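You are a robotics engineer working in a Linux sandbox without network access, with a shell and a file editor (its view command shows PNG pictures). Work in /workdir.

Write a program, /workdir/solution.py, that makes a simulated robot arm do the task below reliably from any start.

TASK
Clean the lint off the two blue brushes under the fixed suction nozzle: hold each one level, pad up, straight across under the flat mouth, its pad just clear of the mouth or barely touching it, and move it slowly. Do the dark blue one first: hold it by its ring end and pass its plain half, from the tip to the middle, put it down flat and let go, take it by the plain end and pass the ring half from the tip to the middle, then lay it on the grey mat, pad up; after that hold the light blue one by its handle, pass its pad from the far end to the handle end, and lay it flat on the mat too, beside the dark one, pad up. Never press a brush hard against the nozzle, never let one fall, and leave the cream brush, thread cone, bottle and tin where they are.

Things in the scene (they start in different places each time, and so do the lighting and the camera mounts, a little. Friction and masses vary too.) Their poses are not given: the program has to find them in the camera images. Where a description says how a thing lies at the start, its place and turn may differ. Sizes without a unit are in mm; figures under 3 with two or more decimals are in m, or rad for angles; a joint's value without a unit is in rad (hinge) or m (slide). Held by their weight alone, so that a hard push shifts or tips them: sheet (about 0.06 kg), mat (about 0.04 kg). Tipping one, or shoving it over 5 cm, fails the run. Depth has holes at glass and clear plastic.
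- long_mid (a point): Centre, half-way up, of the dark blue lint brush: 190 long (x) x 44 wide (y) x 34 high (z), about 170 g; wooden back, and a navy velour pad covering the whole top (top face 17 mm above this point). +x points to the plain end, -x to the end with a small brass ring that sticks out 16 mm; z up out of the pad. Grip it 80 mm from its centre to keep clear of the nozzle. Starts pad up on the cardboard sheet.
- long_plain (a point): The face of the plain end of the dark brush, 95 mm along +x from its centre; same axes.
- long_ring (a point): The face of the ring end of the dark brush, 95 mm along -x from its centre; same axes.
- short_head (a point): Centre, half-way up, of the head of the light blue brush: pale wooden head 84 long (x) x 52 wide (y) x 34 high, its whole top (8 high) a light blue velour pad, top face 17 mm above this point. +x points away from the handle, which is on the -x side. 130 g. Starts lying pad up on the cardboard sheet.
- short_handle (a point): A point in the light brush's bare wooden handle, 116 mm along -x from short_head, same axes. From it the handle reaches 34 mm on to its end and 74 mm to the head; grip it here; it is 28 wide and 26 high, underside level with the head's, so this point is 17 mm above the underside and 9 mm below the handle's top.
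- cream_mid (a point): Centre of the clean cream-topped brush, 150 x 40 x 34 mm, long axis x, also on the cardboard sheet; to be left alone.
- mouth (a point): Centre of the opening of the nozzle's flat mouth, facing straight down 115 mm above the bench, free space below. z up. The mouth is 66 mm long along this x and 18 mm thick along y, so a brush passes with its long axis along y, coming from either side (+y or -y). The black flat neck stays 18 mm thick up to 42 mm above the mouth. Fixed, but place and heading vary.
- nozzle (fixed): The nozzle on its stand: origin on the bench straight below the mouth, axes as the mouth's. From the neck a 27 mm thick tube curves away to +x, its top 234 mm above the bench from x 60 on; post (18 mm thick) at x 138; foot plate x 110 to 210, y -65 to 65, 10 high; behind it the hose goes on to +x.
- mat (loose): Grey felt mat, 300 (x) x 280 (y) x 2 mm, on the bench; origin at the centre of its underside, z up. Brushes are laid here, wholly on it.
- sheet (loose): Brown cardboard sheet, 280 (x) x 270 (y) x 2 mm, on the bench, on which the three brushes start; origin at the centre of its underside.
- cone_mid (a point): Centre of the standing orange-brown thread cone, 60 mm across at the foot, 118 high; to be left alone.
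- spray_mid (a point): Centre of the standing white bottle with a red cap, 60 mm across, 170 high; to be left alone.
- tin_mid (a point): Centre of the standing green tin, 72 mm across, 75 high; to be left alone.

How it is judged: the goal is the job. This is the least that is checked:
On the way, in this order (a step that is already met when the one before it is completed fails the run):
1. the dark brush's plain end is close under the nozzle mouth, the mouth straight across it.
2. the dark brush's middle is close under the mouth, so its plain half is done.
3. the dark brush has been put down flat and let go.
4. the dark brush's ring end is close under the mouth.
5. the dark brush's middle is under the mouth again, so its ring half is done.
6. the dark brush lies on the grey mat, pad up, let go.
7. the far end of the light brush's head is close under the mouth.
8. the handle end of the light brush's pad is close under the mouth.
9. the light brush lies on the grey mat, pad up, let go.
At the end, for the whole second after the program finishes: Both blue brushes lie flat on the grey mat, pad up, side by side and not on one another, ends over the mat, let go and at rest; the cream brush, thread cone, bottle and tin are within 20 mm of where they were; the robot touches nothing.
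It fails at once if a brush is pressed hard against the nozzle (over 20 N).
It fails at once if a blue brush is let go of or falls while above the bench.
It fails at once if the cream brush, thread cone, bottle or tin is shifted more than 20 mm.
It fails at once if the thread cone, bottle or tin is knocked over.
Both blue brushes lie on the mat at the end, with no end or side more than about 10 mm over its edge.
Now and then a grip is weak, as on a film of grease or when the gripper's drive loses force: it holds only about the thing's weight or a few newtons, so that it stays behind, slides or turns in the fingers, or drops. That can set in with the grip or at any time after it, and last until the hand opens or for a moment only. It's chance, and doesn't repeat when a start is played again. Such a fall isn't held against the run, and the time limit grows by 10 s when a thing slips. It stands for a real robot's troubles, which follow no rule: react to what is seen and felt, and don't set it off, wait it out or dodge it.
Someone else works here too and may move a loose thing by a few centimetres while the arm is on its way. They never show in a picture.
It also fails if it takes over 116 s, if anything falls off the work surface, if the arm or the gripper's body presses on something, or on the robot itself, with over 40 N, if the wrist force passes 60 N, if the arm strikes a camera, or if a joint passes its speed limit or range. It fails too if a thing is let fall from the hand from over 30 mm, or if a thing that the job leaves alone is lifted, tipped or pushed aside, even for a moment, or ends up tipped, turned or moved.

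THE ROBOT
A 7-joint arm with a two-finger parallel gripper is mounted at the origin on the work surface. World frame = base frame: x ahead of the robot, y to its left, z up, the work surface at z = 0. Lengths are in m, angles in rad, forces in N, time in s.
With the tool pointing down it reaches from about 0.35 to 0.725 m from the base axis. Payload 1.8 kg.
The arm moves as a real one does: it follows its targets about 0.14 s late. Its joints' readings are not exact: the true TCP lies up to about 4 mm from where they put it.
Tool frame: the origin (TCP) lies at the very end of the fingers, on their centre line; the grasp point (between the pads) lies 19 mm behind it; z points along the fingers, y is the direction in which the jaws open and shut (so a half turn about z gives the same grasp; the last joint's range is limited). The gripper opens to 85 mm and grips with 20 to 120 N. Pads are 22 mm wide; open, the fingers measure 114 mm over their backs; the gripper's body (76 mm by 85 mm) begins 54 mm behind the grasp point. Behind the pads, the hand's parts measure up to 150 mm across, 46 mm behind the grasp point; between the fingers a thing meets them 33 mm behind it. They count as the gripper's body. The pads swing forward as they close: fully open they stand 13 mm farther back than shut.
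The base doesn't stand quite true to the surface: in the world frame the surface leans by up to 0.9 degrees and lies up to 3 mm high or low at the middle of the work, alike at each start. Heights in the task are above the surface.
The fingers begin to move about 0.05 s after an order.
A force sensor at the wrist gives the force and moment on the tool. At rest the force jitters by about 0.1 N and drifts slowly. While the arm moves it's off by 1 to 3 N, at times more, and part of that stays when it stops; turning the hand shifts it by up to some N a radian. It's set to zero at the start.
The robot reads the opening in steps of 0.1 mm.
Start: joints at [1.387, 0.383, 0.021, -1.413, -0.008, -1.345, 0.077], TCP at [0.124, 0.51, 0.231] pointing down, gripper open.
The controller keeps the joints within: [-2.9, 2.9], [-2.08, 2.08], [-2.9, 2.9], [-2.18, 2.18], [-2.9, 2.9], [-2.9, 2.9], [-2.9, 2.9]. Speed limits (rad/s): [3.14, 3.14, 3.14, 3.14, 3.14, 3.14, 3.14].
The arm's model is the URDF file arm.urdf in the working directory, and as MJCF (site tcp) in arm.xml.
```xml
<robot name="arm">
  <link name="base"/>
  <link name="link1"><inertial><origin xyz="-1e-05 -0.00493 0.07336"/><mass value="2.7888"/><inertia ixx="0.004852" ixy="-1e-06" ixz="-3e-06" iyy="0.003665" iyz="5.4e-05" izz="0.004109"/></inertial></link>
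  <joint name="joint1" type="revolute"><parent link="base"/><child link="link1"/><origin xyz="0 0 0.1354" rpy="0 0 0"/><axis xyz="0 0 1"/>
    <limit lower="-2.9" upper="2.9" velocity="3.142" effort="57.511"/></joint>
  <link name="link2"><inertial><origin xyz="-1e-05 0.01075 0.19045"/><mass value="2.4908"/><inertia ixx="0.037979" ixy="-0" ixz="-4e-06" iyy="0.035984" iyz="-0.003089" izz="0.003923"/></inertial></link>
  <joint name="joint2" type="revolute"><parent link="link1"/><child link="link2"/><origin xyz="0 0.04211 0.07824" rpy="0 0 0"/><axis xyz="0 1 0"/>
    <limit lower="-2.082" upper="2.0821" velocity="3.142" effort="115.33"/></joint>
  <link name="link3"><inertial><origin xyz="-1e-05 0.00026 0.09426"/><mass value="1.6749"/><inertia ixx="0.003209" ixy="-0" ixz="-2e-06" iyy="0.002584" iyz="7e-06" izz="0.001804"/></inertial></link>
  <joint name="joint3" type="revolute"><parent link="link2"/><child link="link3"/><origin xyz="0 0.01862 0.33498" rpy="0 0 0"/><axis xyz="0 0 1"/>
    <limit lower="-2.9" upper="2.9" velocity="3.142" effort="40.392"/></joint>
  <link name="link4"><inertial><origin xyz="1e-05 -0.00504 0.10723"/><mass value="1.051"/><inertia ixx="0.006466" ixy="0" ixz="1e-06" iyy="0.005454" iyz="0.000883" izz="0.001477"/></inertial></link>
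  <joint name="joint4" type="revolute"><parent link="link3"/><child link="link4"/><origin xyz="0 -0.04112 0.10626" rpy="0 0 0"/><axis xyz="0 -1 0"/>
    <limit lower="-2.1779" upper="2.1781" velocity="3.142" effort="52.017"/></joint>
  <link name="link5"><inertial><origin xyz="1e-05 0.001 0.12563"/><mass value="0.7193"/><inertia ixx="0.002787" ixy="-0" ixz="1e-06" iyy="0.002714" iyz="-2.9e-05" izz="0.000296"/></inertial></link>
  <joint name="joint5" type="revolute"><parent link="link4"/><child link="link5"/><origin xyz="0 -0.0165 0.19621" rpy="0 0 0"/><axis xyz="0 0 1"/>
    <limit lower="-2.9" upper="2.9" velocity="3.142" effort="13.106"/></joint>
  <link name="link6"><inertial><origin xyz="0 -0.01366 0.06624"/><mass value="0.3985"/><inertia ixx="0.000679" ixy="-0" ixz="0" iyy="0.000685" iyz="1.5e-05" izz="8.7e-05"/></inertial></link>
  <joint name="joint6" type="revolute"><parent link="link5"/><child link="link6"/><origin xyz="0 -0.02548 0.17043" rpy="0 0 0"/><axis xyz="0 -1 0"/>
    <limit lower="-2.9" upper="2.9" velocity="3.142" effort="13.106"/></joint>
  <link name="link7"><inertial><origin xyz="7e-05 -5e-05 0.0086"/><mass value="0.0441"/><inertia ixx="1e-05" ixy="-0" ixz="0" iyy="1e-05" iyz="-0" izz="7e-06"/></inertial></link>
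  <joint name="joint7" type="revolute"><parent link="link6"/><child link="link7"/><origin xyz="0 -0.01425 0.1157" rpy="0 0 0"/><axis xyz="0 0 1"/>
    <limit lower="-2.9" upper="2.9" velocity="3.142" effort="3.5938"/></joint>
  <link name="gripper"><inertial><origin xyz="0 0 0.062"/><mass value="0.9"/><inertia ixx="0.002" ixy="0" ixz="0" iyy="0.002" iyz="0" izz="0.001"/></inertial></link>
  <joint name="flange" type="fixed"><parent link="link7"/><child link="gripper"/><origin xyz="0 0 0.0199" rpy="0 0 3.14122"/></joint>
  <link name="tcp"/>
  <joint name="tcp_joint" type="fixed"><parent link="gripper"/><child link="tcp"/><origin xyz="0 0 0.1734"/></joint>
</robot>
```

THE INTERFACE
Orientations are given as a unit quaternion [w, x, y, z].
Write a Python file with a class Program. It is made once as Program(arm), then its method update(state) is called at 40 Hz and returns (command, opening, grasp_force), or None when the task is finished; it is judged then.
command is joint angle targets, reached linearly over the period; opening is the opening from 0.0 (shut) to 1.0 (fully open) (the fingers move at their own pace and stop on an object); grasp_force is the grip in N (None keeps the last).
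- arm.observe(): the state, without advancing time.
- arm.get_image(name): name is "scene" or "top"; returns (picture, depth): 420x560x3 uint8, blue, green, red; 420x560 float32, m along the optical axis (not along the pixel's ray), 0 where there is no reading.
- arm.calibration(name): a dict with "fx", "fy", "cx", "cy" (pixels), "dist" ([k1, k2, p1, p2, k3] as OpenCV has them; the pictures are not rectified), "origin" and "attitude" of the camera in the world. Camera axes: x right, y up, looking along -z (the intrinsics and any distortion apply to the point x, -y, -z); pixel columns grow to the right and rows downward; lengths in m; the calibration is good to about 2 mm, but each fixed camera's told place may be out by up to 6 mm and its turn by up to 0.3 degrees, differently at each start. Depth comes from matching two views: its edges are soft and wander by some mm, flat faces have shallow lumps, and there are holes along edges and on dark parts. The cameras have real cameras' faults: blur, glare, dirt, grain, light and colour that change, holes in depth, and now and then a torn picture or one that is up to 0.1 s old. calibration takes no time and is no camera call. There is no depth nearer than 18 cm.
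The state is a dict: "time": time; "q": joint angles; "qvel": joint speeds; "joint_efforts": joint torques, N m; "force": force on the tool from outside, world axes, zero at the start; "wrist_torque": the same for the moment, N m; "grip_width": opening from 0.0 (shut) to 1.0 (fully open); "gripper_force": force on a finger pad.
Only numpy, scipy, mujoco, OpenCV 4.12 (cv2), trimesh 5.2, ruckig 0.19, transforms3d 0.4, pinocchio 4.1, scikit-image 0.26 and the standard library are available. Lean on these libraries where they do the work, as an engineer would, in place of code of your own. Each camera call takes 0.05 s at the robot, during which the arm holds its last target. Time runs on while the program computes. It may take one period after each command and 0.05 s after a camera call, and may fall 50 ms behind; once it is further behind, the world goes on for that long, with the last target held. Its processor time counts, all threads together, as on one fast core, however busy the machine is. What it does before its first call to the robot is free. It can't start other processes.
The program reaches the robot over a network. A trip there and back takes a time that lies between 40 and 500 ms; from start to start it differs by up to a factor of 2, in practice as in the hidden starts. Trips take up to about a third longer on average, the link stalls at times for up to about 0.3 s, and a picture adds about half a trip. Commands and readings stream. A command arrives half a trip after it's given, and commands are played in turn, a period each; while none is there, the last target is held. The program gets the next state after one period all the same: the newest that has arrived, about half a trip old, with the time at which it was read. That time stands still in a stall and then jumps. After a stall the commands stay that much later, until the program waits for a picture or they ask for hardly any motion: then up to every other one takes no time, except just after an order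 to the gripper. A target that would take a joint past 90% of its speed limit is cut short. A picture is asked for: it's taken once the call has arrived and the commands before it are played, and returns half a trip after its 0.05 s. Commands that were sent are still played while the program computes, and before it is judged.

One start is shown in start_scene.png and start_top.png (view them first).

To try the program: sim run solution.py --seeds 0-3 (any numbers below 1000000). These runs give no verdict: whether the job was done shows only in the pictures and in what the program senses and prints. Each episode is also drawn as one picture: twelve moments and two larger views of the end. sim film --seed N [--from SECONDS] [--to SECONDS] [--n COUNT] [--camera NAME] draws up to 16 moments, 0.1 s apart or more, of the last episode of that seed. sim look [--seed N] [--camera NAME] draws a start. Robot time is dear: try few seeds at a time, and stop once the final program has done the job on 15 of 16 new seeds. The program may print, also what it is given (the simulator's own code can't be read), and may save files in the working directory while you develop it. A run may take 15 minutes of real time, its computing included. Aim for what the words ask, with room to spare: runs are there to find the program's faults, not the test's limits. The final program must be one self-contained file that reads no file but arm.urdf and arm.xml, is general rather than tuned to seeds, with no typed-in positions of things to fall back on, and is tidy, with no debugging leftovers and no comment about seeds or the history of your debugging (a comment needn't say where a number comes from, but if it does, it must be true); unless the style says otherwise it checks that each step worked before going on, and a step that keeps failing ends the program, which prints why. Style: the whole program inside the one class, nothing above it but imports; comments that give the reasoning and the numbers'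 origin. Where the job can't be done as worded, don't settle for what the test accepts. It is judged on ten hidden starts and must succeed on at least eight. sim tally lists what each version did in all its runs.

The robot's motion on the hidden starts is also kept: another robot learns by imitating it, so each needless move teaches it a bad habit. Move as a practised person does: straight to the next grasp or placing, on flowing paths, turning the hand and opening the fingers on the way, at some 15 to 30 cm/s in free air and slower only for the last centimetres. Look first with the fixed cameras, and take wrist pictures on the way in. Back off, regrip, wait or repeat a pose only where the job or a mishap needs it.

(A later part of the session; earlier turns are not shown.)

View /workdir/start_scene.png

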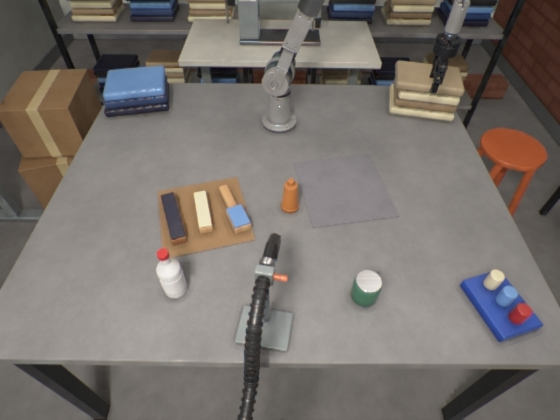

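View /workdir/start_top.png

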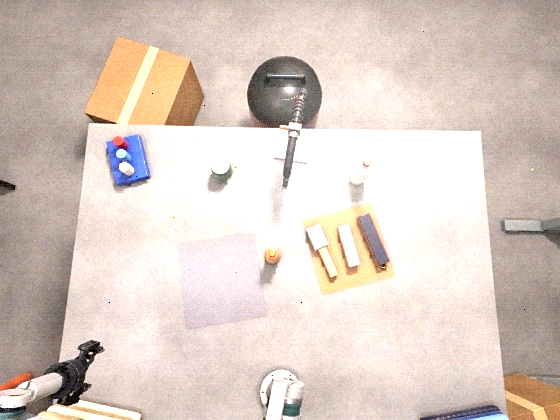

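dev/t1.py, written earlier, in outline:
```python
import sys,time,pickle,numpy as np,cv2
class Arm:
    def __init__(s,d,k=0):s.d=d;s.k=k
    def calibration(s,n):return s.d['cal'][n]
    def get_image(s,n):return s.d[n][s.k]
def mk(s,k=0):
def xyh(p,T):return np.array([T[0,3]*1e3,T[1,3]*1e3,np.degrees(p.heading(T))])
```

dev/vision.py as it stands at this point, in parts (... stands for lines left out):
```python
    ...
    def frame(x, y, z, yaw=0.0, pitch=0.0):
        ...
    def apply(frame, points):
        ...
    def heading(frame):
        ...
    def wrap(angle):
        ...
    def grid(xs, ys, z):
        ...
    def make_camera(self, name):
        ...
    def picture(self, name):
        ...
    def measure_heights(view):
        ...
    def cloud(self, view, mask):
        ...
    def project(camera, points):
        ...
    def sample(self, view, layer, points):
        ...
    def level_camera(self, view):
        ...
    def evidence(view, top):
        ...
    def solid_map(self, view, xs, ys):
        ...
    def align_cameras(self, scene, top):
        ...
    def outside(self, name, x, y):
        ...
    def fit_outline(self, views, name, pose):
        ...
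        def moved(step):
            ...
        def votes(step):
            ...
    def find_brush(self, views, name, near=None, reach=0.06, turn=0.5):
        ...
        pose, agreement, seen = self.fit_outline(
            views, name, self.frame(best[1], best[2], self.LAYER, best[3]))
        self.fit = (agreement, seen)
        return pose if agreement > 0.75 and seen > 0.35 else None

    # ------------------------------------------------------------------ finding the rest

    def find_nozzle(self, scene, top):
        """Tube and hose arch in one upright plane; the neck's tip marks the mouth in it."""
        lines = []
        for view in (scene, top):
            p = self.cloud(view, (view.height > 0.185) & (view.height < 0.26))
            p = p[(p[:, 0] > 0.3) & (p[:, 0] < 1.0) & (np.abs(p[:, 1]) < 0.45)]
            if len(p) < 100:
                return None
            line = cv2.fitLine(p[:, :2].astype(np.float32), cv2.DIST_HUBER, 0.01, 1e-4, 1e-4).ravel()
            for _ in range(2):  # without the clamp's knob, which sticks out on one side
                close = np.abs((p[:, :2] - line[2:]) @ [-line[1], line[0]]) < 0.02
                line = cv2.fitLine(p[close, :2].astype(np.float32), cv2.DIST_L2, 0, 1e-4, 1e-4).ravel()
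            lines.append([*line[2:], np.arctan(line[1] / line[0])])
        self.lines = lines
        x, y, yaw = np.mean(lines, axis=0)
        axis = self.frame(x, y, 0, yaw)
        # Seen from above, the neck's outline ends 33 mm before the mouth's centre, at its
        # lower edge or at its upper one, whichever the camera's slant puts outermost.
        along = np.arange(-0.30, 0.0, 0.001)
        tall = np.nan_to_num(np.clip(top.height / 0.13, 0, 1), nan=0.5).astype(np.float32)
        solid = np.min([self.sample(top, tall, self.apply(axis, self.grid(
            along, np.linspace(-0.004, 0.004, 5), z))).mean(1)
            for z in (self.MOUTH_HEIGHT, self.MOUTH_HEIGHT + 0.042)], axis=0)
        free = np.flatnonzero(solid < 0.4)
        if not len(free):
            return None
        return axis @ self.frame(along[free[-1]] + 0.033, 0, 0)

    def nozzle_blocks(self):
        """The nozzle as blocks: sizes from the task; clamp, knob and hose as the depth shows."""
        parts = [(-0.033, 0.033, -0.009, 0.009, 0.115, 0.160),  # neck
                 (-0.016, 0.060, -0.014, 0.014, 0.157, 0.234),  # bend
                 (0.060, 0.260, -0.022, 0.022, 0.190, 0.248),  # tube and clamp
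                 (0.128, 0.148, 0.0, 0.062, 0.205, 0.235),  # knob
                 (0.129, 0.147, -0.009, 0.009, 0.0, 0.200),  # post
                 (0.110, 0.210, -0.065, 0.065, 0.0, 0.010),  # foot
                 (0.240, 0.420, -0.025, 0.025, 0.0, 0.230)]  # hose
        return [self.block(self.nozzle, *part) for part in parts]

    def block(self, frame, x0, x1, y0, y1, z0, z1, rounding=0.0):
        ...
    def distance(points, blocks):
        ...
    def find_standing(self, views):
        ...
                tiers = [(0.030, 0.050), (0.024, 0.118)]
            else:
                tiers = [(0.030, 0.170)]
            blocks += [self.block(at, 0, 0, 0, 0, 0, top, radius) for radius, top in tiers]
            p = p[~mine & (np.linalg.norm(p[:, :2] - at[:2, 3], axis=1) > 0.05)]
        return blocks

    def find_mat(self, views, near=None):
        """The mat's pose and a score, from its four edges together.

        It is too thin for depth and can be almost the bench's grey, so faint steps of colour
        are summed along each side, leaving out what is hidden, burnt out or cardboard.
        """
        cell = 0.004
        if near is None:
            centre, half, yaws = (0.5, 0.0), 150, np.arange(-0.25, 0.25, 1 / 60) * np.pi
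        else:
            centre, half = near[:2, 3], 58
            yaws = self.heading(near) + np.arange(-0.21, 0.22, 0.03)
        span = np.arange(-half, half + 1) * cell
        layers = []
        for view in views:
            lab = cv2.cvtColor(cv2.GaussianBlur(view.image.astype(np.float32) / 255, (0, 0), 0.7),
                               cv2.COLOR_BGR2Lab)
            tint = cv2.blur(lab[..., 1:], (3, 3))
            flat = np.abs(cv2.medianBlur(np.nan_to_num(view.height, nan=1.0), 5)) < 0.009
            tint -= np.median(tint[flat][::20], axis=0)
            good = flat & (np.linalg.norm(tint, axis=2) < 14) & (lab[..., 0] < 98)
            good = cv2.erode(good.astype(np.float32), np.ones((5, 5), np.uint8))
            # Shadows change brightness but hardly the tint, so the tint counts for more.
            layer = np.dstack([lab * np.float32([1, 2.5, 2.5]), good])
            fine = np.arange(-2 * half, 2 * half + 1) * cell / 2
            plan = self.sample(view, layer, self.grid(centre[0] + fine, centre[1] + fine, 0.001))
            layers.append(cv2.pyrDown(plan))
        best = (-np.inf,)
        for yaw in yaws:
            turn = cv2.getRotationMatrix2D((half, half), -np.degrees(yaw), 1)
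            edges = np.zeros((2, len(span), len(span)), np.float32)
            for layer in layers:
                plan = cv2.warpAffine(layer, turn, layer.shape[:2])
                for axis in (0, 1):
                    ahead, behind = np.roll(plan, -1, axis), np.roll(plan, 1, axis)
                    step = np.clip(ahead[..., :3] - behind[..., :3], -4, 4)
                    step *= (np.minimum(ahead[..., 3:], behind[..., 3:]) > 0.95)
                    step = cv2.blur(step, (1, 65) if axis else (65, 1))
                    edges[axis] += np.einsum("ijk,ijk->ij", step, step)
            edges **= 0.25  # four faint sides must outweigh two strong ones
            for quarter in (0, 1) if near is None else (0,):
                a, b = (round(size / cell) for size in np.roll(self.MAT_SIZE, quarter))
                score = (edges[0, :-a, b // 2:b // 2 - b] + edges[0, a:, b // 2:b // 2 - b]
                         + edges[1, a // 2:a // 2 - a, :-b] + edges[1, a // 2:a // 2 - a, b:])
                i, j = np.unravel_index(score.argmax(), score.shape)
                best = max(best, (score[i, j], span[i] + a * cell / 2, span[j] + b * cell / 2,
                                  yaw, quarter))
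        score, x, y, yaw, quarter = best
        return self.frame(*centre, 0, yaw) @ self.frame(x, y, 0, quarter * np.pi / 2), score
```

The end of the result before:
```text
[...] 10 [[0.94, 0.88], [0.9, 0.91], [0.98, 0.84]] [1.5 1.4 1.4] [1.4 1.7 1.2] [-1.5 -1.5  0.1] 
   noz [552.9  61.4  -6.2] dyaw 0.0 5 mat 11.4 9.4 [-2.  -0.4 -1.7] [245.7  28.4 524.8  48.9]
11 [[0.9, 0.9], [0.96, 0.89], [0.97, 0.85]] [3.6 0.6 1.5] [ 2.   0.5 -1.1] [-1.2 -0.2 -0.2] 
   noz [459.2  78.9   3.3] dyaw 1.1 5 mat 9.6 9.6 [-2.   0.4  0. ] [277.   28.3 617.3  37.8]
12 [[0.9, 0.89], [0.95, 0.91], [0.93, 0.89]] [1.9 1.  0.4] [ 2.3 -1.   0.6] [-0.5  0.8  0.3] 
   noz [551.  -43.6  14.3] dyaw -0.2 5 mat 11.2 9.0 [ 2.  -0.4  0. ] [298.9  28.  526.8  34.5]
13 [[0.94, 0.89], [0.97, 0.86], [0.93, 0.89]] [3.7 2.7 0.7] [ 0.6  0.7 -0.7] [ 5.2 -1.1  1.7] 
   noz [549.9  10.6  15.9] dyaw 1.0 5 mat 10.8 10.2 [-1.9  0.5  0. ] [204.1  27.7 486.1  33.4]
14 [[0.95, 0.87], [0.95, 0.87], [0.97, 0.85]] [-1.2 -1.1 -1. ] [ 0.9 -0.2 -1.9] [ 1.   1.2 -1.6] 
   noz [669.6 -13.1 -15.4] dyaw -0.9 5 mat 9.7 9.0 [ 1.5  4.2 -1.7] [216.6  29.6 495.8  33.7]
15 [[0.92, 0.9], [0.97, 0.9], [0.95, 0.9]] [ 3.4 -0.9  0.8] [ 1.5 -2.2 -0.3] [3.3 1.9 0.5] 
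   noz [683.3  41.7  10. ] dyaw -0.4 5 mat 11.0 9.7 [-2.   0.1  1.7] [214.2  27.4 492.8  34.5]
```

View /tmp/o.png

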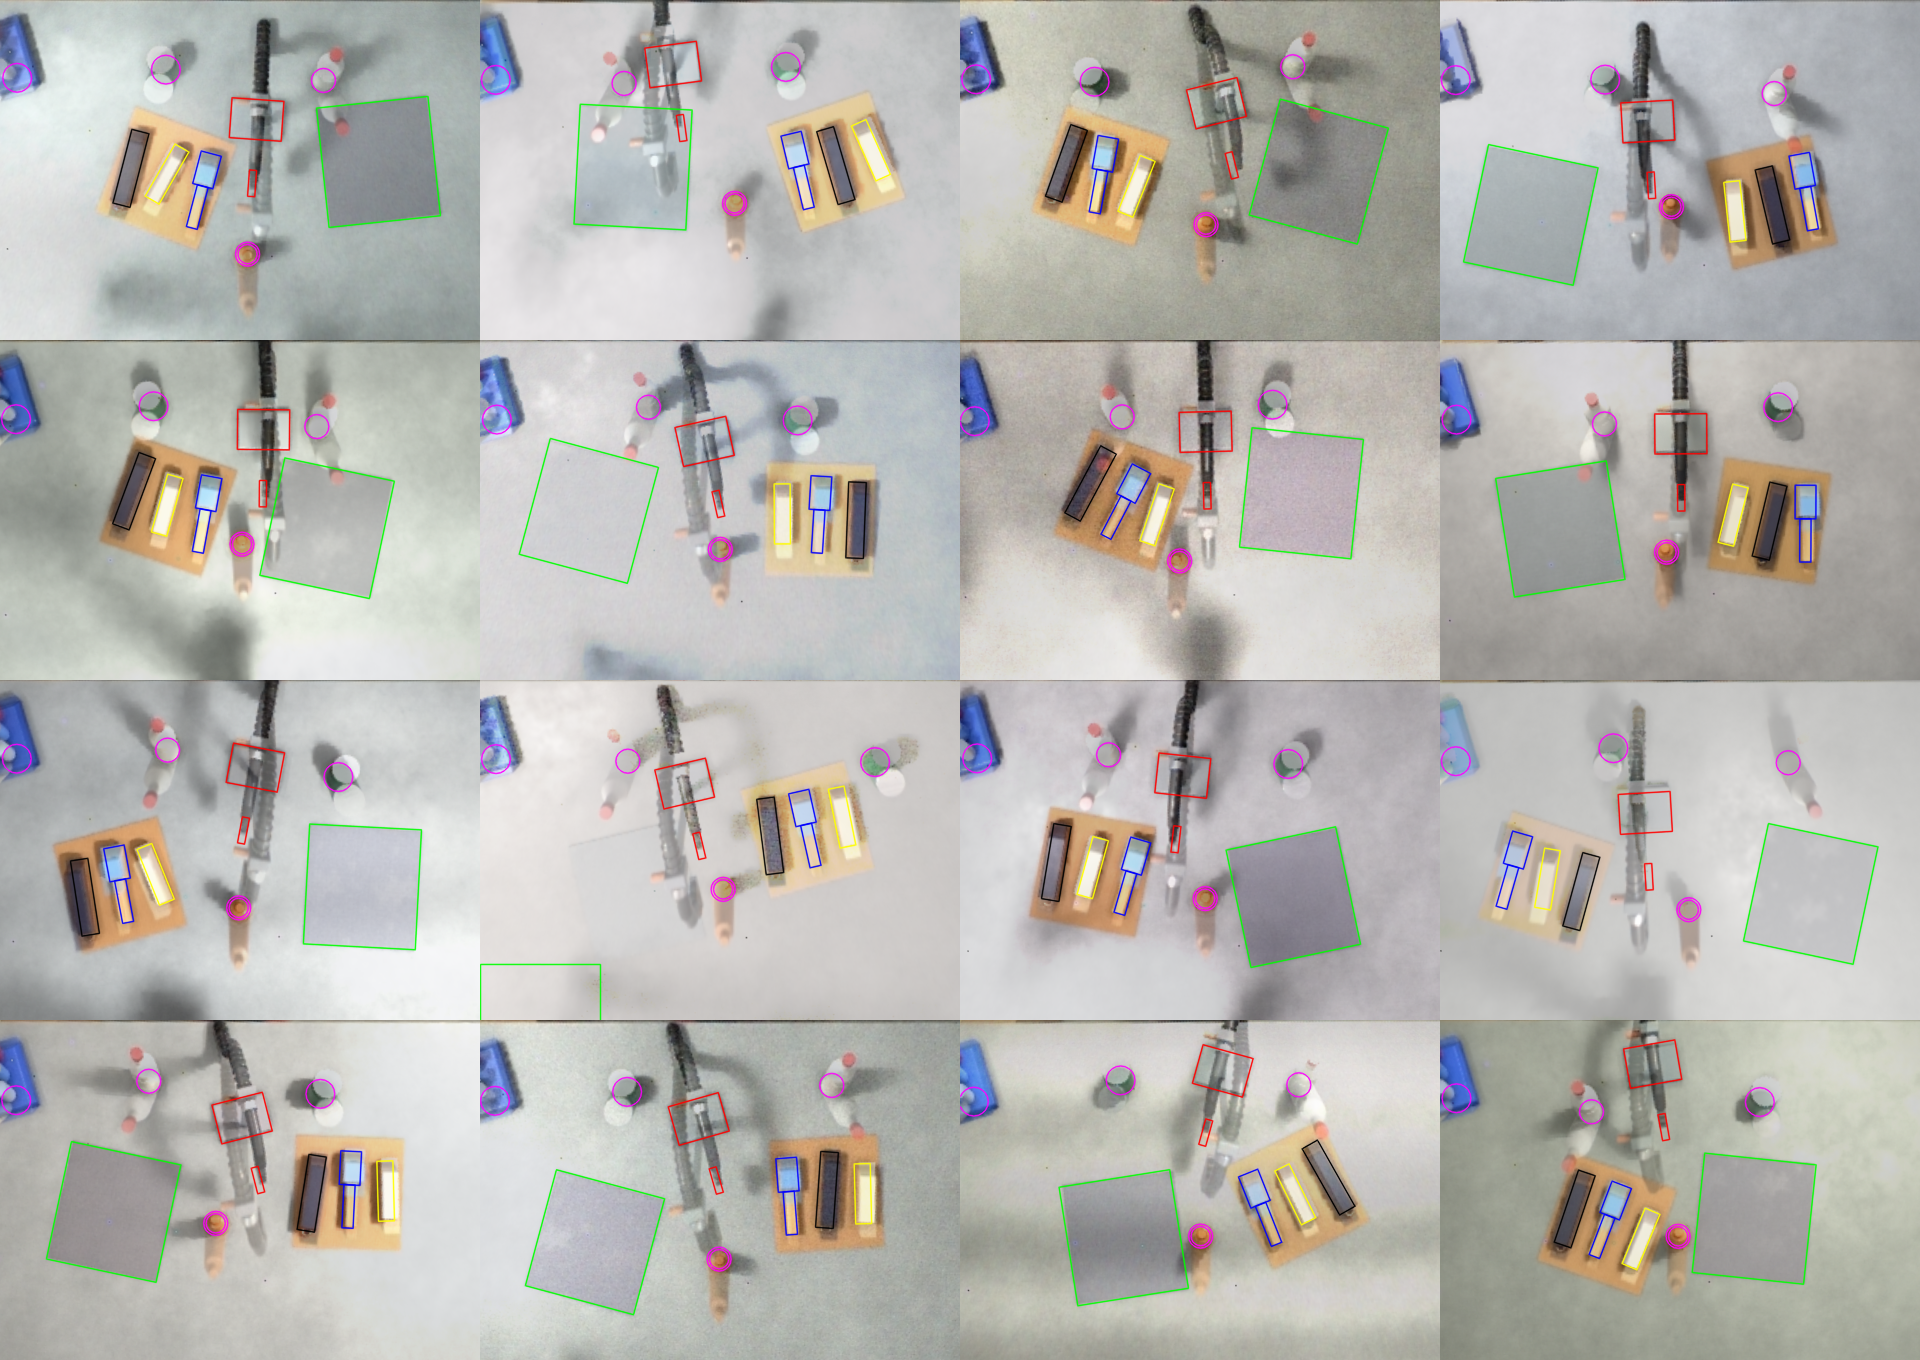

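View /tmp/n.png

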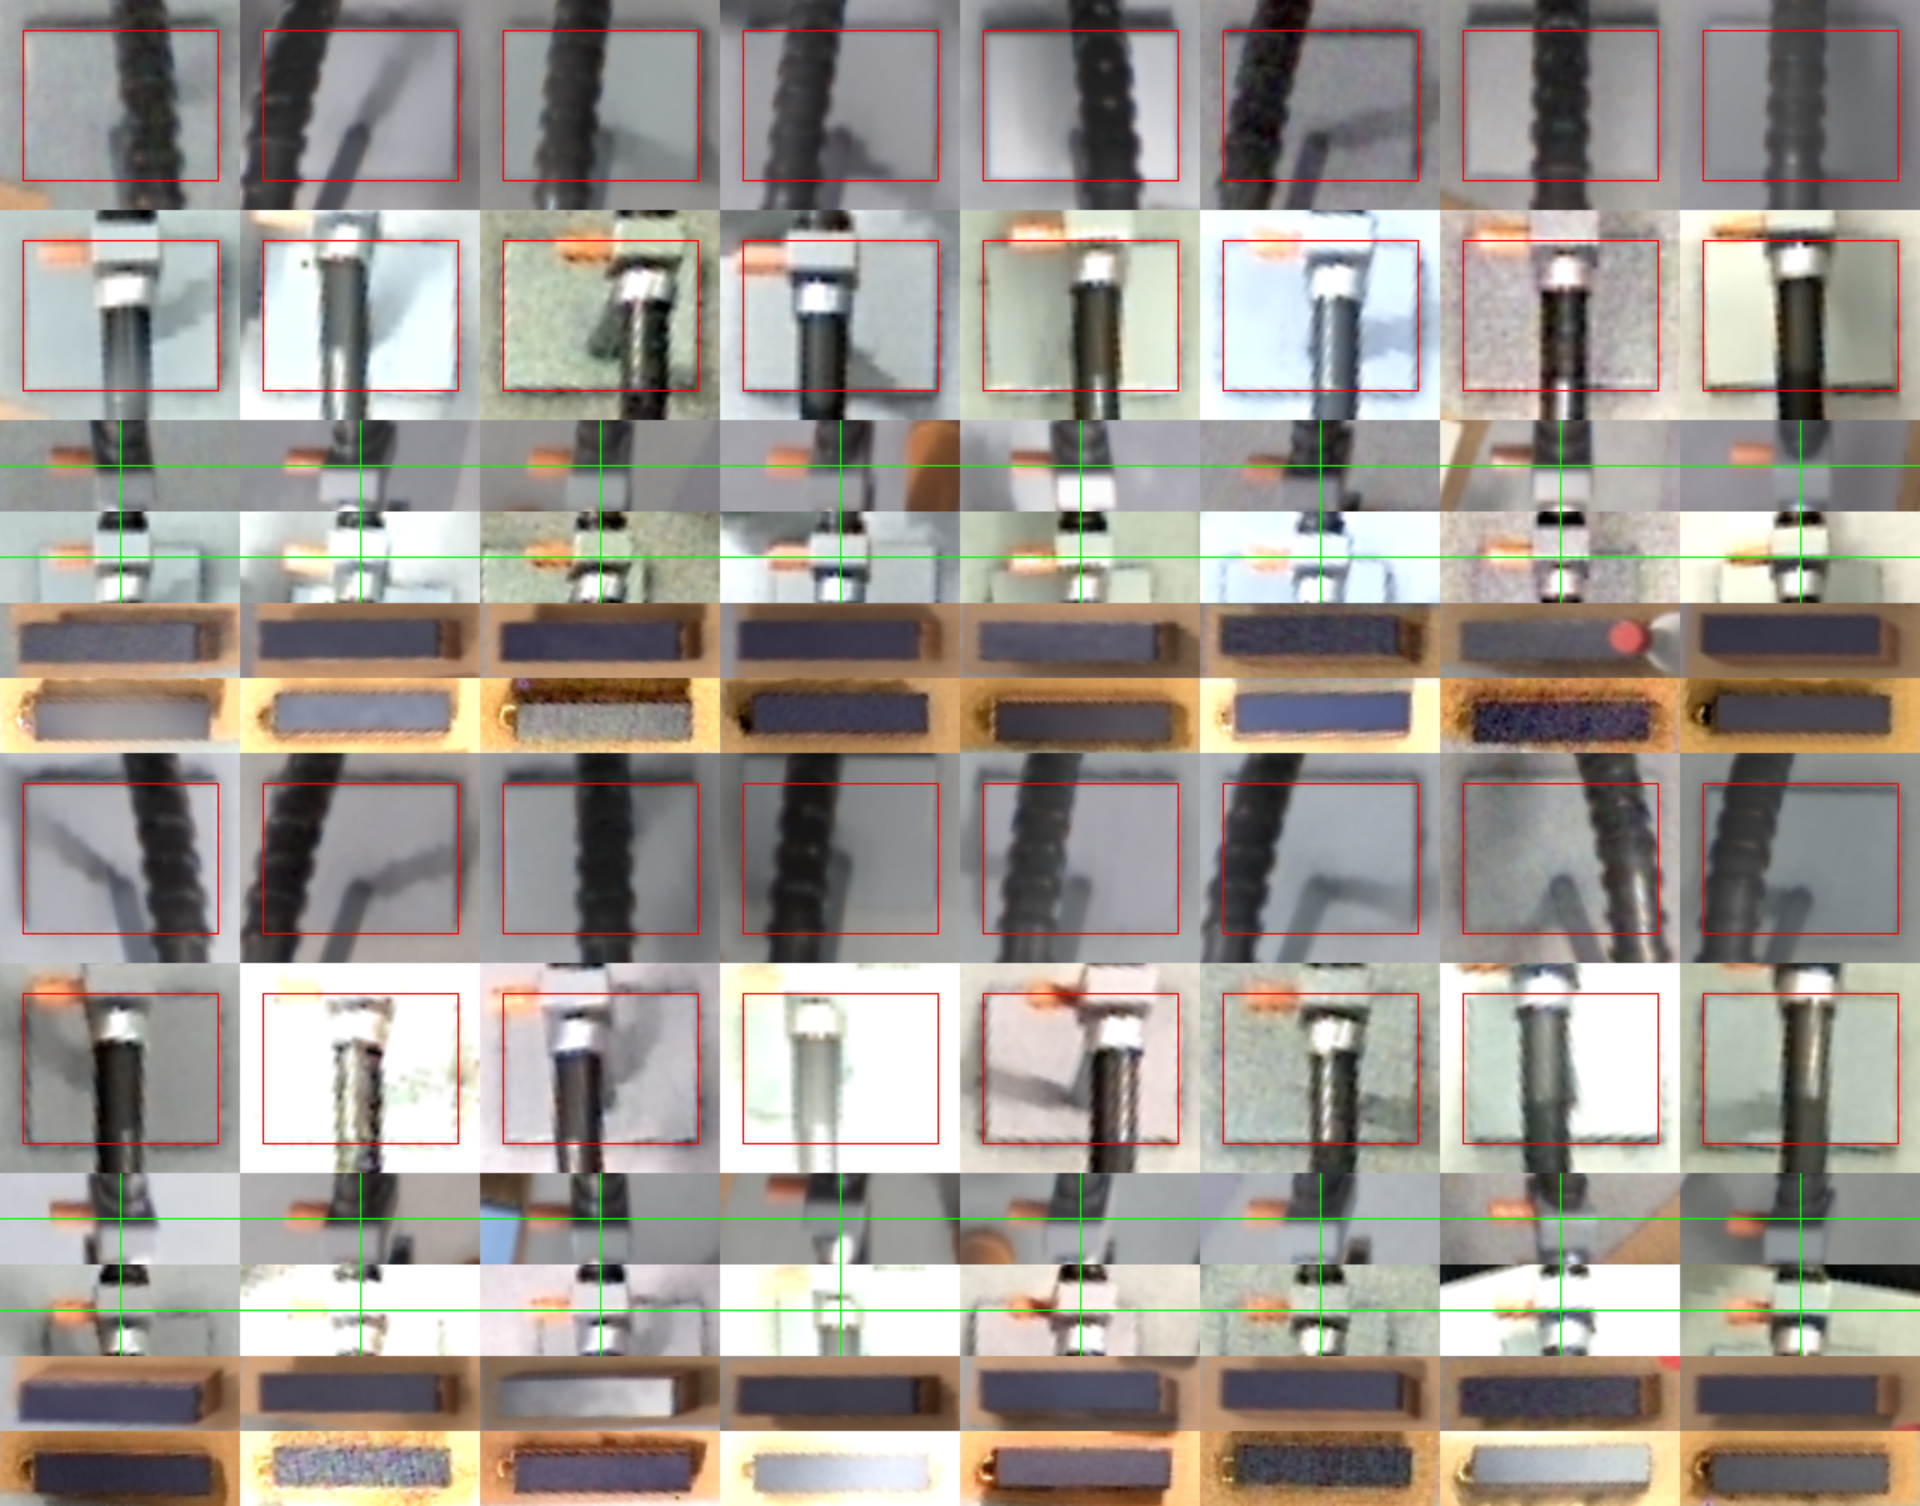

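```bash
cd /workdir/dev; cat > t2.py <<'E'
from t1 import *
for s in range(16):
  for k in(0,2):
    p,V=mk(s,k);N=p.find_nozzle(*V);o=[]
    al=np.arange(.09,.19,.001)
    for v in V:
        g=p.sample(v,v.image,p.apply(N,p.grid(al,np.linspace(.026,.046,6),.216))).astype('f4')
        red=((g[...,2]-g[...,0])/(g.sum(2)+30)).mean(1);red-=np.median(red);w=np.maximum(red-.5*red.max(),0)
        o+=[(w@al/w.sum()-.138)*1e3,red.max()*100]
    al=np.arange(.06,.26,.001);ys=np.r_[np.linspace(-.055,-.02,8),np.linspace(.02,.055,8)]
    for v in V:
        e=np.where(v.height<.025,np.clip((v.height-.005)/.005,-1,1),0).astype('f4')
        e=p.sample(v,e,p.apply(N,p.grid(al,ys,.007))).mean(1);c=np.convolve(e,np.ones(101),'same');o.append((al[c.argmax()]-.16)*1e3)
    D=p.find_brush(V,'dark');r=[]
    for v in V:
        gr=cv2.cvtColor(v.image,cv2.COLOR_BGR2GRAY).astype('f4')
        for e in(-1,1):
            g=p.sample(v,gr,p.apply(D,p.grid(e*np.arange(.100,.112,.002),np.arange(-.018,.0181,.002),.015)))
            g=cv2.blur(g,(1,3));g=g-g.mean(1,keepdims=True);g=(g+g[:,::-1])/2
            r.append(g.std())
    print(s,np.array(o),'ring',np.array(r))
E
python t2.py
cat > t3.py <<'E'
from t1 import *
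p,V=mk(9);G=p.grid(np.arange(.95,-.1,-.002),np.arange(.7,-.7,-.002),0.)
lab=cv2.cvtColor(cv2.GaussianBlur(V[0].image.astype('f4')/255,(0,0),.7),cv2.COLOR_BGR2Lab);g=p.sample(V[0],lab,G)
g=g-np.median(g,(0,1));cv2.imwrite('/tmp/n.png',np.hstack([np.clip(128+g[...,i]*k,0,255) for i,k in enumerate((8,25,25))]))
E
python t3.py
```

View /tmp/n.png

```text
0 [-0.2 21.8  2.4 15.4  0.   3. ] ring [3.6 4.7 8.5 5.7]
0 [-0.  20.4  2.8 14.8 -2.   1. ] ring [2.7 4.3 8.1 4.2]
1 [ 2.1 21.5  1.4  9.6 -2.   0. ] ring [ 3.8  4.8 34.5  5.3]
1 [ 2.3 21.6  3.3  9.8  0.   6. ] ring [ 2.7  5.1 31.   6.5]
2 [-4.6 22.3  1.2 23.2  0.   2. ] ring [ 3.8  5.  14.9  2.3]
2 [-5.3 20.6  0.9 22.3 -1.   3. ] ring [ 3.3  3.6 19.8  2.3]
3 [-1.  22.7 -1.8 18.6 -3.  -6. ] ring [ 1.9  3.1 19.7  1.8]
3 [-4.  22.5 -3.1 18.8 -5.  -6. ] ring [ 2.2  2.8 21.1  1.9]
4 [-0.1 19.3  4.  16.4  0.   2. ] ring [ 1.7  8.4 15.9 15.3]
4 [-1.6 19.3  2.6 16.4 -2.  -1. ] ring [ 1.3 11.2 15.9 17.8]
5 [-5.1 17.5 -0.7 10.8 -3.  -3. ] ring [12.7  3.4 24.9  1. ]
5 [-3.6 16.9 -2.2 11.2 -3.  -3. ] ring [12.1  4.3 24.5  0.6]
6 [ 4.  13.6  8.5 19.   3.   3. ] ring [ 1.2 22.4 15.1 11. ]
6 [ 5.2 13.7  7.8 20.9  4.   5. ] ring [ 1.3 22.9 11.9  9.9]
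7 [ 2.6 17.1  0.4 24.5  4.   2. ] ring [ 9.8  3.5 20.8  2.9]
7 [ 2.3 17.4  0.8 24.2  4.   2. ] ring [ 9.4  3.5 18.4  3.3]
8 [-0.4 21.3 -0.3 21.4  0.   1. ] ring [14.7  4.9 18.5 11. ]
8 [ 1.5 21.8  1.3 23.   4.   3. ] ring [13.   5.5 23.1  9. ]
9 [-0.7 23.2  4.4  5.3 -1.   0. ] ring [ 3.5  5.8 15.   4.1]
9 [-3.3 23.   2.5  5.9 -5.  -2. ] ring [ 3.9  5.8 23.1  5.6]
10 [-1.  22.8  2.9 15.2 -2.   1. ] ring [ 3.8  9.5 15.7 18.5]
10 [ 0.6 22.3  2.6 14.6  1.  -1. ] ring [ 3.3  7.4 11.7 19.8]
11 [17.5 24.5 22.7  6.9 19.  16. ] ring [ 3.2  7.9 15.3  0.6]
11 [ 2.6 24.5  8.1  2.8  2.  -1. ] ring [3.3 7.8 2.3 0.6]
12 [ 0.3 18.1  2.8 24.7  2.   6. ] ring [ 6.4  4.1 32.3  1.9]
12 [ 0.  17.6  1.1 25.3  4.   5. ] ring [ 7.   3.2 36.8  1.9]
13 [ 1.1 21.4  0.5 21.1  1.   2. ] ring [10.5  3.1 17.7  3.6]
13 [ 1.3 21.2  2.7 20.5  1.   1. ] ring [ 9.6  2.6 16.9  3.6]
14 [ 1.7 16.6  0.2 16.   2.   3. ] ring [ 7.   1.6 22.   2.7]
14 [-1.  17.7 -2.9 17.5 -2.  -3. ] ring [ 6.3  2.6 25.7  3.1]
15 [-5.9 24.3 -0.7 19.8 -6.  -3. ] ring [ 3.   3.  18.   2.1]
15 [-5.2 24.2  0.9 20.2 -4.   0. ] ring [ 3.4  2.8 18.3  2.4]
[ WARN:0@0.619] global loadsave.cpp:1063 imwrite_ Unsupported depth image for selected encoder is fallbacked to CV_8U.
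```

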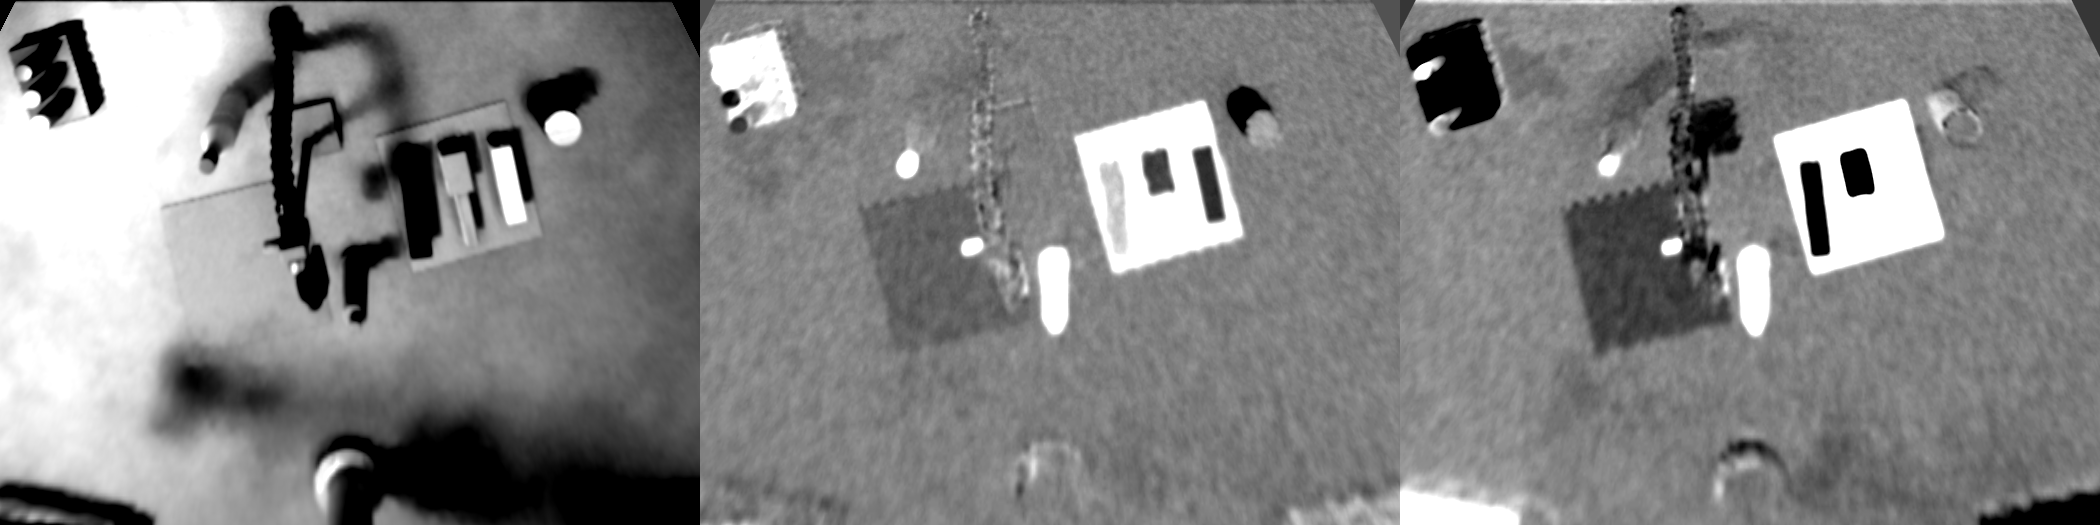

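```bash
cd /workdir/dev; python - <<'E'
s=open('vision.py').read()
a=s.index("    def find_nozzle");b=s.index("    def nozzle_blocks")
s=s[:a]+'''    def ring_is_ahead(self, top, pose):
        """Whether the view from above plainly shows the ring at the dark brush's +x end.

        Edges and shadows run straight across the end; only the ring varies across it.
        """
        grey = cv2.cvtColor(top.image, cv2.COLOR_BGR2GRAY).astype(np.float32)
        contrast = []
        for end in (-1, 1):
            patch = self.sample(top, grey, self.apply(pose, self.grid(
                end * np.arange(0.100, 0.111, 0.002), np.linspace(-0.018, 0.018, 19), 0.015)))
            patch = cv2.blur(patch + patch[:, ::-1], (1, 3)) / 2
            contrast.append((patch - patch.mean(1, keepdims=True)).std())
        return contrast[1] > max(12.0, 3 * contrast[0])

    def find_nozzle(self, views):
        """The nozzle's pose, or None. Tube and hose arch in one upright plane."""
        lines = []
        for view in views:
            p = self.cloud(view, (view.height > 0.185) & (view.height < 0.26))
            p = p[(p[:, 0] > 0.3) & (p[:, 0] < 1.0) & (np.abs(p[:, 1]) < 0.45), :2]
            if len(p) < 100:
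                return None
            p = p.astype(np.float32)
            line = cv2.fitLine(p, cv2.DIST_HUBER, 0.01, 1e-4, 1e-4).ravel()
            for _ in range(2):  # without the clamp's knob, which sticks out on one side
                close = np.abs((p - line[2:]) @ [-line[1], line[0]]) < 0.02
                line = cv2.fitLine(p[close], cv2.DIST_L2, 0, 1e-4, 1e-4).ravel()
            lines.append([*line[2:], np.arctan(line[1] / line[0])])
        x, y, yaw = np.mean(lines, axis=0)
        axis = self.frame(x, y, 0, yaw)
        # The black neck gives poor depth, so the mouth is placed along that plane by the foot
        # plate (centre at x = 160 mm) and by the orange knob over the post (x = 138 mm), which
        # the two cameras together put 216 mm high and 26 to 46 mm to the left.
        along = np.arange(-0.13, 0.13, 0.001)
        flanks = np.r_[np.linspace(-0.055, -0.02, 8), np.linspace(0.02, 0.055, 8)]
        guesses = []
        for view in views:
            plate = np.where(view.height < 0.025, np.clip(view.height / 0.005 - 1, -1, 1), 0)
            plate = self.sample(view, plate.astype(np.float32),
                                self.apply(axis, self.grid(along, flanks, 0.007))).mean(1)
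            foot = along[np.convolve(plate, np.ones(101), "same").argmax()]
            guesses.append(foot - 0.160)
            near = along[np.abs(along - (foot - 0.022)) < 0.035]
            colour = self.sample(view, view.image, self.apply(axis, self.grid(
                near, np.linspace(0.026, 0.046, 6), 0.216))).astype(float)
            orange = ((colour[..., 2] - colour[..., 0]) / (colour.sum(2) + 30)).mean(1)
            orange -= np.median(orange)
            if orange.max() > 0.08:
                weight = np.maximum(orange - orange.max() / 2, 0)
                guesses.append(weight @ near / weight.sum() - 0.138)
        mouth = np.median(guesses)
        if np.sum(np.abs(guesses - mouth) < 0.008) < 2:
            return None
        return axis @ self.frame(mouth, 0, 0)

'''+s[b:]
a=s.index("    def find_mat")
s=s[:a]+'''    def find_mat(self, views, near=None):
        """The mat's pose from its four edges together, or None; sought anywhere, or `near`.

        It is too thin for depth and can be almost the bench's grey, so faint steps of colour
        are summed along each side, leaving out what is hidden, burnt out or cardboard.
        """
        cell = 0.004
        if near is None:
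            centre, half, yaws = (0.5, 0.0), 140, np.arange(-0.25, 0.25, 1 / 48) * np.pi
        else:
            centre, half = near[:2, 3], 58
            yaws = self.heading(near) + np.arange(-0.21, 0.22, 0.03)
        span = np.arange(-half, half + 1) * cell
        fine = np.arange(-2 * half, 2 * half + 1) * cell / 2
        plans = []
        for view in views:
            lab = cv2.cvtColor(cv2.GaussianBlur(view.image.astype(np.float32) / 255, (0, 0), 0.7),
                               cv2.COLOR_BGR2Lab)
            flat = np.abs(cv2.medianBlur(np.nan_to_num(view.height, nan=1.0), 5)) < 0.009
            tint = cv2.blur(lab[..., 1:], (3, 3))
            tint -= np.median(tint[flat][::20], axis=0)
            good = flat & (np.linalg.norm(tint, axis=2) < 14) & (lab[..., 0] < 98)
            good = cv2.erode(good.astype(np.float32), np.ones((5, 5), np.uint8))
            # Shadows are soft and hardly change the tint: the tint counts for more, and of the
            # brightness only the fine detail is kept.
            lab[..., 0] -= (cv2.GaussianBlur(lab[..., 0] * good, (0, 0), 3)
                            / (cv2.GaussianBlur(good, (0, 0), 3) + 1e-6))
            layer = np.dstack([lab * np.float32([1, 3, 3]), good])
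            plans.append(cv2.pyrDown(self.sample(
                view, layer, self.grid(centre[0] + fine, centre[1] + fine, 0.001))))
        best = (-np.inf,)
        for yaw in yaws:
            turn = cv2.getRotationMatrix2D((half, half), -np.degrees(yaw), 1)
            edges = np.zeros((2, len(span), len(span)), np.float32)
            for plan in plans:
                plan = cv2.warpAffine(plan, turn, plan.shape[:2])
                good = (plan[..., 3] > 0.95).astype(np.uint8)
                for axis in (0, 1):
                    step = cv2.Sobel(plan, -1, axis, 1 - axis, ksize=1).clip(-5, 5)
                    step = cv2.copyTo(step, np.roll(good, 1, axis) & np.roll(good, -1, axis))
                    step = cv2.blur(step, (1, 65) if axis else (65, 1))
                    edges[axis] += cv2.transform(step * step, np.float32([[1, 1, 1, 0]]))
            edges = np.sqrt(np.sqrt(edges))  # four faint sides must outweigh two strong ones
            for quarter in (0, 1) if near is None else (0,):
                a, b = (round(size / cell) for size in np.roll(self.MAT_SIZE, quarter))
                score = (edges[0, :-a, b // 2:b // 2 - b] + edges[0, a:, b // 2:b // 2 - b]
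                         + edges[1, a // 2:a // 2 - a, :-b] + edges[1, a // 2:a // 2 - a, b:])
                i, j = np.unravel_index(score.argmax(), score.shape)
                best = max(best, (score[i, j] / np.median(score), span[i] + a * cell / 2,
                                  span[j] + b * cell / 2, yaw, quarter)
                           if 0 else (score[i, j], span[i] + a * cell / 2, span[j] + b * cell / 2, yaw, quarter))
        score, x, y, yaw, quarter = best
        self.fit = score
        return self.frame(*centre, 0, yaw) @ self.frame(x, y, 0, quarter * np.pi / 2)

'''
open('vision.py','w').write(s)
E
cat > t4.py <<'E'
from t1 import *
for s in range(16):
    p,V=mk(s);N=p.find_nozzle(V);t=time.time();m=p.find_mat(V);t=time.time()-t;a=p.fit;m1=p.find_mat(V[:1]);b=p.fit
    m3=p.find_mat(V[:1],m);c=p.fit
    for v in V:
        P=p.apply(np.linalg.inv(m),p.apply(v.camera.pose,v.camera.rays*np.nan_to_num(v.depth)[...,None]));v.height[(abs(P[...,0])<.18)&(abs(P[...,1])<.17)]=1
    p.find_mat(V[:1]);f1=p.fit;p.find_mat(V);f2=p.fit
    print(s,xyh(p,N),xyh(p,m),xyh(p,m1),xyh(p,m3),'both %.1f/%.1f scene %.1f %.1f/%.1f t %.2f'%(a,f2,b,c,f1,t))
E
OMP_NUM_THREADS=1 python t4.py
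```

```text
0 [494.  -29.2  -4. ] [ 547.4 -344.8    7.5] [ 547.4 -344.8    7.5] [ 549.4 -344.5    7.5] both 12.4/5.4 scene 8.6 8.6/5.2 t 0.47
1 [631.9  97.3   7.6] [532.4 218.4  -3.7] [532.4 218.4  -3.7] [530.4 218.5  -3.7] both 7.0/4.5 scene 7.0 7.0/4.0 t 0.32
2 [538.3 -78.2  13.8] [ 518.3 -294.8  -15. ] [ 522.2 -295.8  -15. ] [ 520.3 -295.2  -13.3] both 10.8/6.2 scene 8.3 8.4/4.0 t 0.32
3 [485.3  72.6   3.2] [412.9 372.1 -11.2] [412.9 372.1 -11.2] [414.9 371.7 -11.2] both 8.7/4.3 scene 6.9 7.0/3.5 t 0.31
4 [568.1 -56.1  -0.6] [ 483.4 -216.9  -11.2] [ 483.4 -216.9  -11.2] [ 481.4 -216.6   -9.5] both 10.1/4.5 scene 6.8 6.8/4.0 t 0.29
5 [538.4   4.6  12.4] [524. 329. -15.] [524. 329. -15.] [525.9 328.5 -13.3] both 6.5/5.9 scene 6.5 6.4/5.9 t 0.28
6 [565.4 -16.7   1.4] [ 569.6 -253.1   -3.7] [ 569.6 -253.1   -3.7] [ 571.6 -253.3   -5.5] both 11.4/5.5 scene 10.0 10.0/4.5 t 0.27
7 [559.2  -1.8   0.3] [478.7 301.6  11.3] [483.4 298.5  11.3] [485.3 298.7   9.5] both 10.2/3.7 scene 6.4 6.4/3.1 t 0.41
8 [574.8  -7.5 -10.7] [ 434.  -304.3   -3.7] [ 434.  -304.3   -3.7] [ 436.  -304.5   -3.7] both 11.3/4.6 scene 10.0 10.0/4.1 t 0.33
9 [535.7  52.8  13.2] [423.7 209.1  11.3] [423.7 209.1  11.3] [425.7 209.6  13. ] both 5.4/4.5 scene 5.4 5.6/4.3 t 0.28
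10 [552.9  61.4  -6.2] [ 409.9 -234.1   11.3] [ 409.9 -234.1   11.3] [ 408.  -234.5   11.3] both 12.1/4.8 scene 9.3 9.3/4.1 t 0.25
11 [476.6  79.9   3.3] [ 416.8 -326.   -11.2] [ 416.8 -326.   -11.2] [ 414.8 -325.6  -11.2] both 10.5/4.5 scene 10.5 10.5/4.5 t 0.24
12 [553.3 -43.   14.3] [475.  314.9 -11.2] [471.  315.7 -11.2] [473.  315.4 -13. ] both 11.6/4.7 scene 8.4 8.7/3.6 t 0.26
13 [550.9  10.9  15.9] [395.6 313.7 -15. ] [396.7 317.6 -15. ] [394.7 318.1 -15. ] both 11.4/6.3 scene 10.7 10.7/4.1 t 0.25
14 [671.4 -13.6 -15.4] [408.5 189.7   7.5] [408.5 189.7   7.5] [406.1 193.5   5.8] both 10.2/5.4 scene 9.1 9.2/5.4 t 0.24
15 [678.9  40.9  10. ] [ 453.8 -185.4   -3.7] [ 453.8 -185.4   -3.7] [ 451.8 -185.2   -3.7] both 12.0/4.7 scene 10.4 10.4/3.6 t 0.26
```

```bash
cd /workdir/dev; python - <<'E'
s=open('vision.py').read()
a=s.index("        best = (-np.inf,)\n        for yaw in yaws:\n            turn")
s=s[:a]+'''        best = (-np.inf,)
        for yaw in yaws:
            turn = cv2.getRotationMatrix2D((half, half), -np.degrees(yaw), 1)
            scores = [0.0, 0.0]
            for plan in plans:
                plan = cv2.warpAffine(plan, turn, plan.shape[:2])
                good = (plan[..., 3] > 0.95).astype(np.uint8)
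                steps = []
                for axis in (0, 1):
                    step = cv2.Sobel(plan, -1, axis, 1 - axis, ksize=1).clip(-5, 5)
                    step = cv2.copyTo(step, np.roll(good, 1, axis) & np.roll(good, -1, axis))
                    steps.append(cv2.blur(step, (1, 65) if axis else (65, 1)))
                for quarter, (a, b) in enumerate(sizes):
                    rows, columns = slice(a // 2, a // 2 - a), slice(b // 2, b // 2 - b)
                    sides = [steps[0][:-a, columns], -steps[0][a:, columns],
                             steps[1][rows, :-b], -steps[1][rows, b:]]
                    # The step into the mat is the same on all sides, so the products of
                    # different sides are summed; one strong edge alone then scores nothing.
                    pairs = (sides[0] * sides[1] + sides[2] * sides[3]
                             + (sides[0] + sides[1]) * (sides[2] + sides[3]))
                    scores[quarter] += cv2.transform(pairs, np.float32([[1, 1, 1, 0]]))
            for quarter, (a, b) in enumerate(sizes):
                i, j = np.unravel_index(scores[quarter].argmax(), scores[quarter].shape)
                best = max(best, (scores[quarter][i, j], span[i] + a * cell / 2,
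                                  span[j] + b * cell / 2, yaw, quarter))
        score, x, y, yaw, quarter = best
        self.fit = score
        return self.frame(*centre, 0, yaw) @ self.frame(x, y, 0, quarter * np.pi / 2)

'''
s=s.replace("        fine = np.arange(-2 * half","        size = tuple(round(side / cell) for side in self.MAT_SIZE)\n        sizes = [size, size[::-1]] if near is None else [size]\n        fine = np.arange(-2 * half")
open('vision.py','w').write(s)
E
OMP_NUM_THREADS=1 python t4.py
```

```text
0 [494.  -29.2  -4. ] [ 547.4 -344.8    7.5] [ 547.4 -344.8    7.5] [ 549.4 -344.5    7.5] both 556.7/12.5 scene 128.1 126.0/12.7 t 0.46
1 [631.9  97.3   7.6] [532.4 218.4  -3.7] [532.4 218.4  -3.7] [530.4 218.5  -3.7] both 58.4/2.6 scene 57.5 58.8/2.6 t 0.35
2 [538.3 -78.2  13.8] [ 522.2 -295.8  -15. ] [ 522.2 -295.8  -15. ] [ 520.2 -295.4  -13.3] both 304.3/26.1 scene 112.1 115.2/4.9 t 0.27
3 [485.3  72.6   3.2] [412.9 372.1 -11.2] [412.9 372.1 -11.2] [414.9 371.7 -11.2] both 106.7/4.5 scene 49.9 49.0/3.7 t 0.28
4 [568.1 -56.1  -0.6] [ 483.4 -216.9  -11.2] [ 483.4 -216.9  -11.2] [ 481.4 -216.6   -9.5] both 198.1/4.5 scene 78.2 79.0/4.1 t 0.27
5 [538.4   4.6  12.4] [524. 329. -15.] [524. 329. -15.] [522.  329.5 -13.3] both 25.9/21.6 scene 25.9 28.4/21.3 t 0.33
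6 [565.4 -16.7   1.4] [ 569.6 -253.1   -3.7] [ 569.6 -253.1   -3.7] [ 571.6 -253.3   -5.5] both 337.6/16.5 scene 236.0 234.8/9.2 t 0.29
7 [559.2  -1.8   0.3] [478.7 301.6  11.3] [483.4 298.5  11.3] [485.3 298.7   9.5] both 251.1/3.2 scene 39.1 39.5/3.1 t 0.31
8 [574.8  -7.5 -10.7] [ 434.  -304.3   -3.7] [ 434.  -304.3   -3.7] [ 436.  -304.5   -3.7] both 369.2/3.6 scene 224.0 226.9/3.6 t 0.29
9 [535.7  52.8  13.2] [423.7 209.1  11.3] [423.7 209.1  11.3] [421.8 208.7  13. ] both 29.7/7.0 scene 29.7 32.6/7.0 t 0.34
10 [552.9  61.4  -6.2] [ 409.9 -234.1   11.3] [ 409.2 -230.1   11.3] [ 407.2 -230.5   11.3] both 487.4/7.8 scene 171.9 176.0/7.7 t 0.28
11 [476.6  79.9   3.3] [ 416.8 -326.   -11.2] [ 416.8 -326.   -11.2] [ 414.8 -325.6  -11.2] both 287.1/5.7 scene 287.1 283.7/5.7 t 0.32
12 [553.3 -43.   14.3] [471.  315.7 -11.2] [471.  315.7 -11.2] [473.  315.3 -13. ] both 423.4/4.6 scene 117.1 134.0/4.6 t 0.32
13 [550.9  10.9  15.9] [395.6 313.7 -15. ] [396.7 317.6 -15. ] [394.7 318.1 -15. ] both 351.3/27.2 scene 304.9 305.1/5.3 t 0.28
14 [671.4 -13.6 -15.4] [408.5 189.7   7.5] [408.5 189.7   7.5] [406.1 193.5   5.8] both 211.6/13.5 scene 157.4 162.4/13.6 t 0.36
15 [678.9  40.9  10. ] [ 453.8 -185.4   -3.7] [ 453.8 -185.4   -3.7] [ 451.8 -185.2   -3.7] both 463.5/4.4 scene 270.7 271.9/2.7 t 0.37
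```

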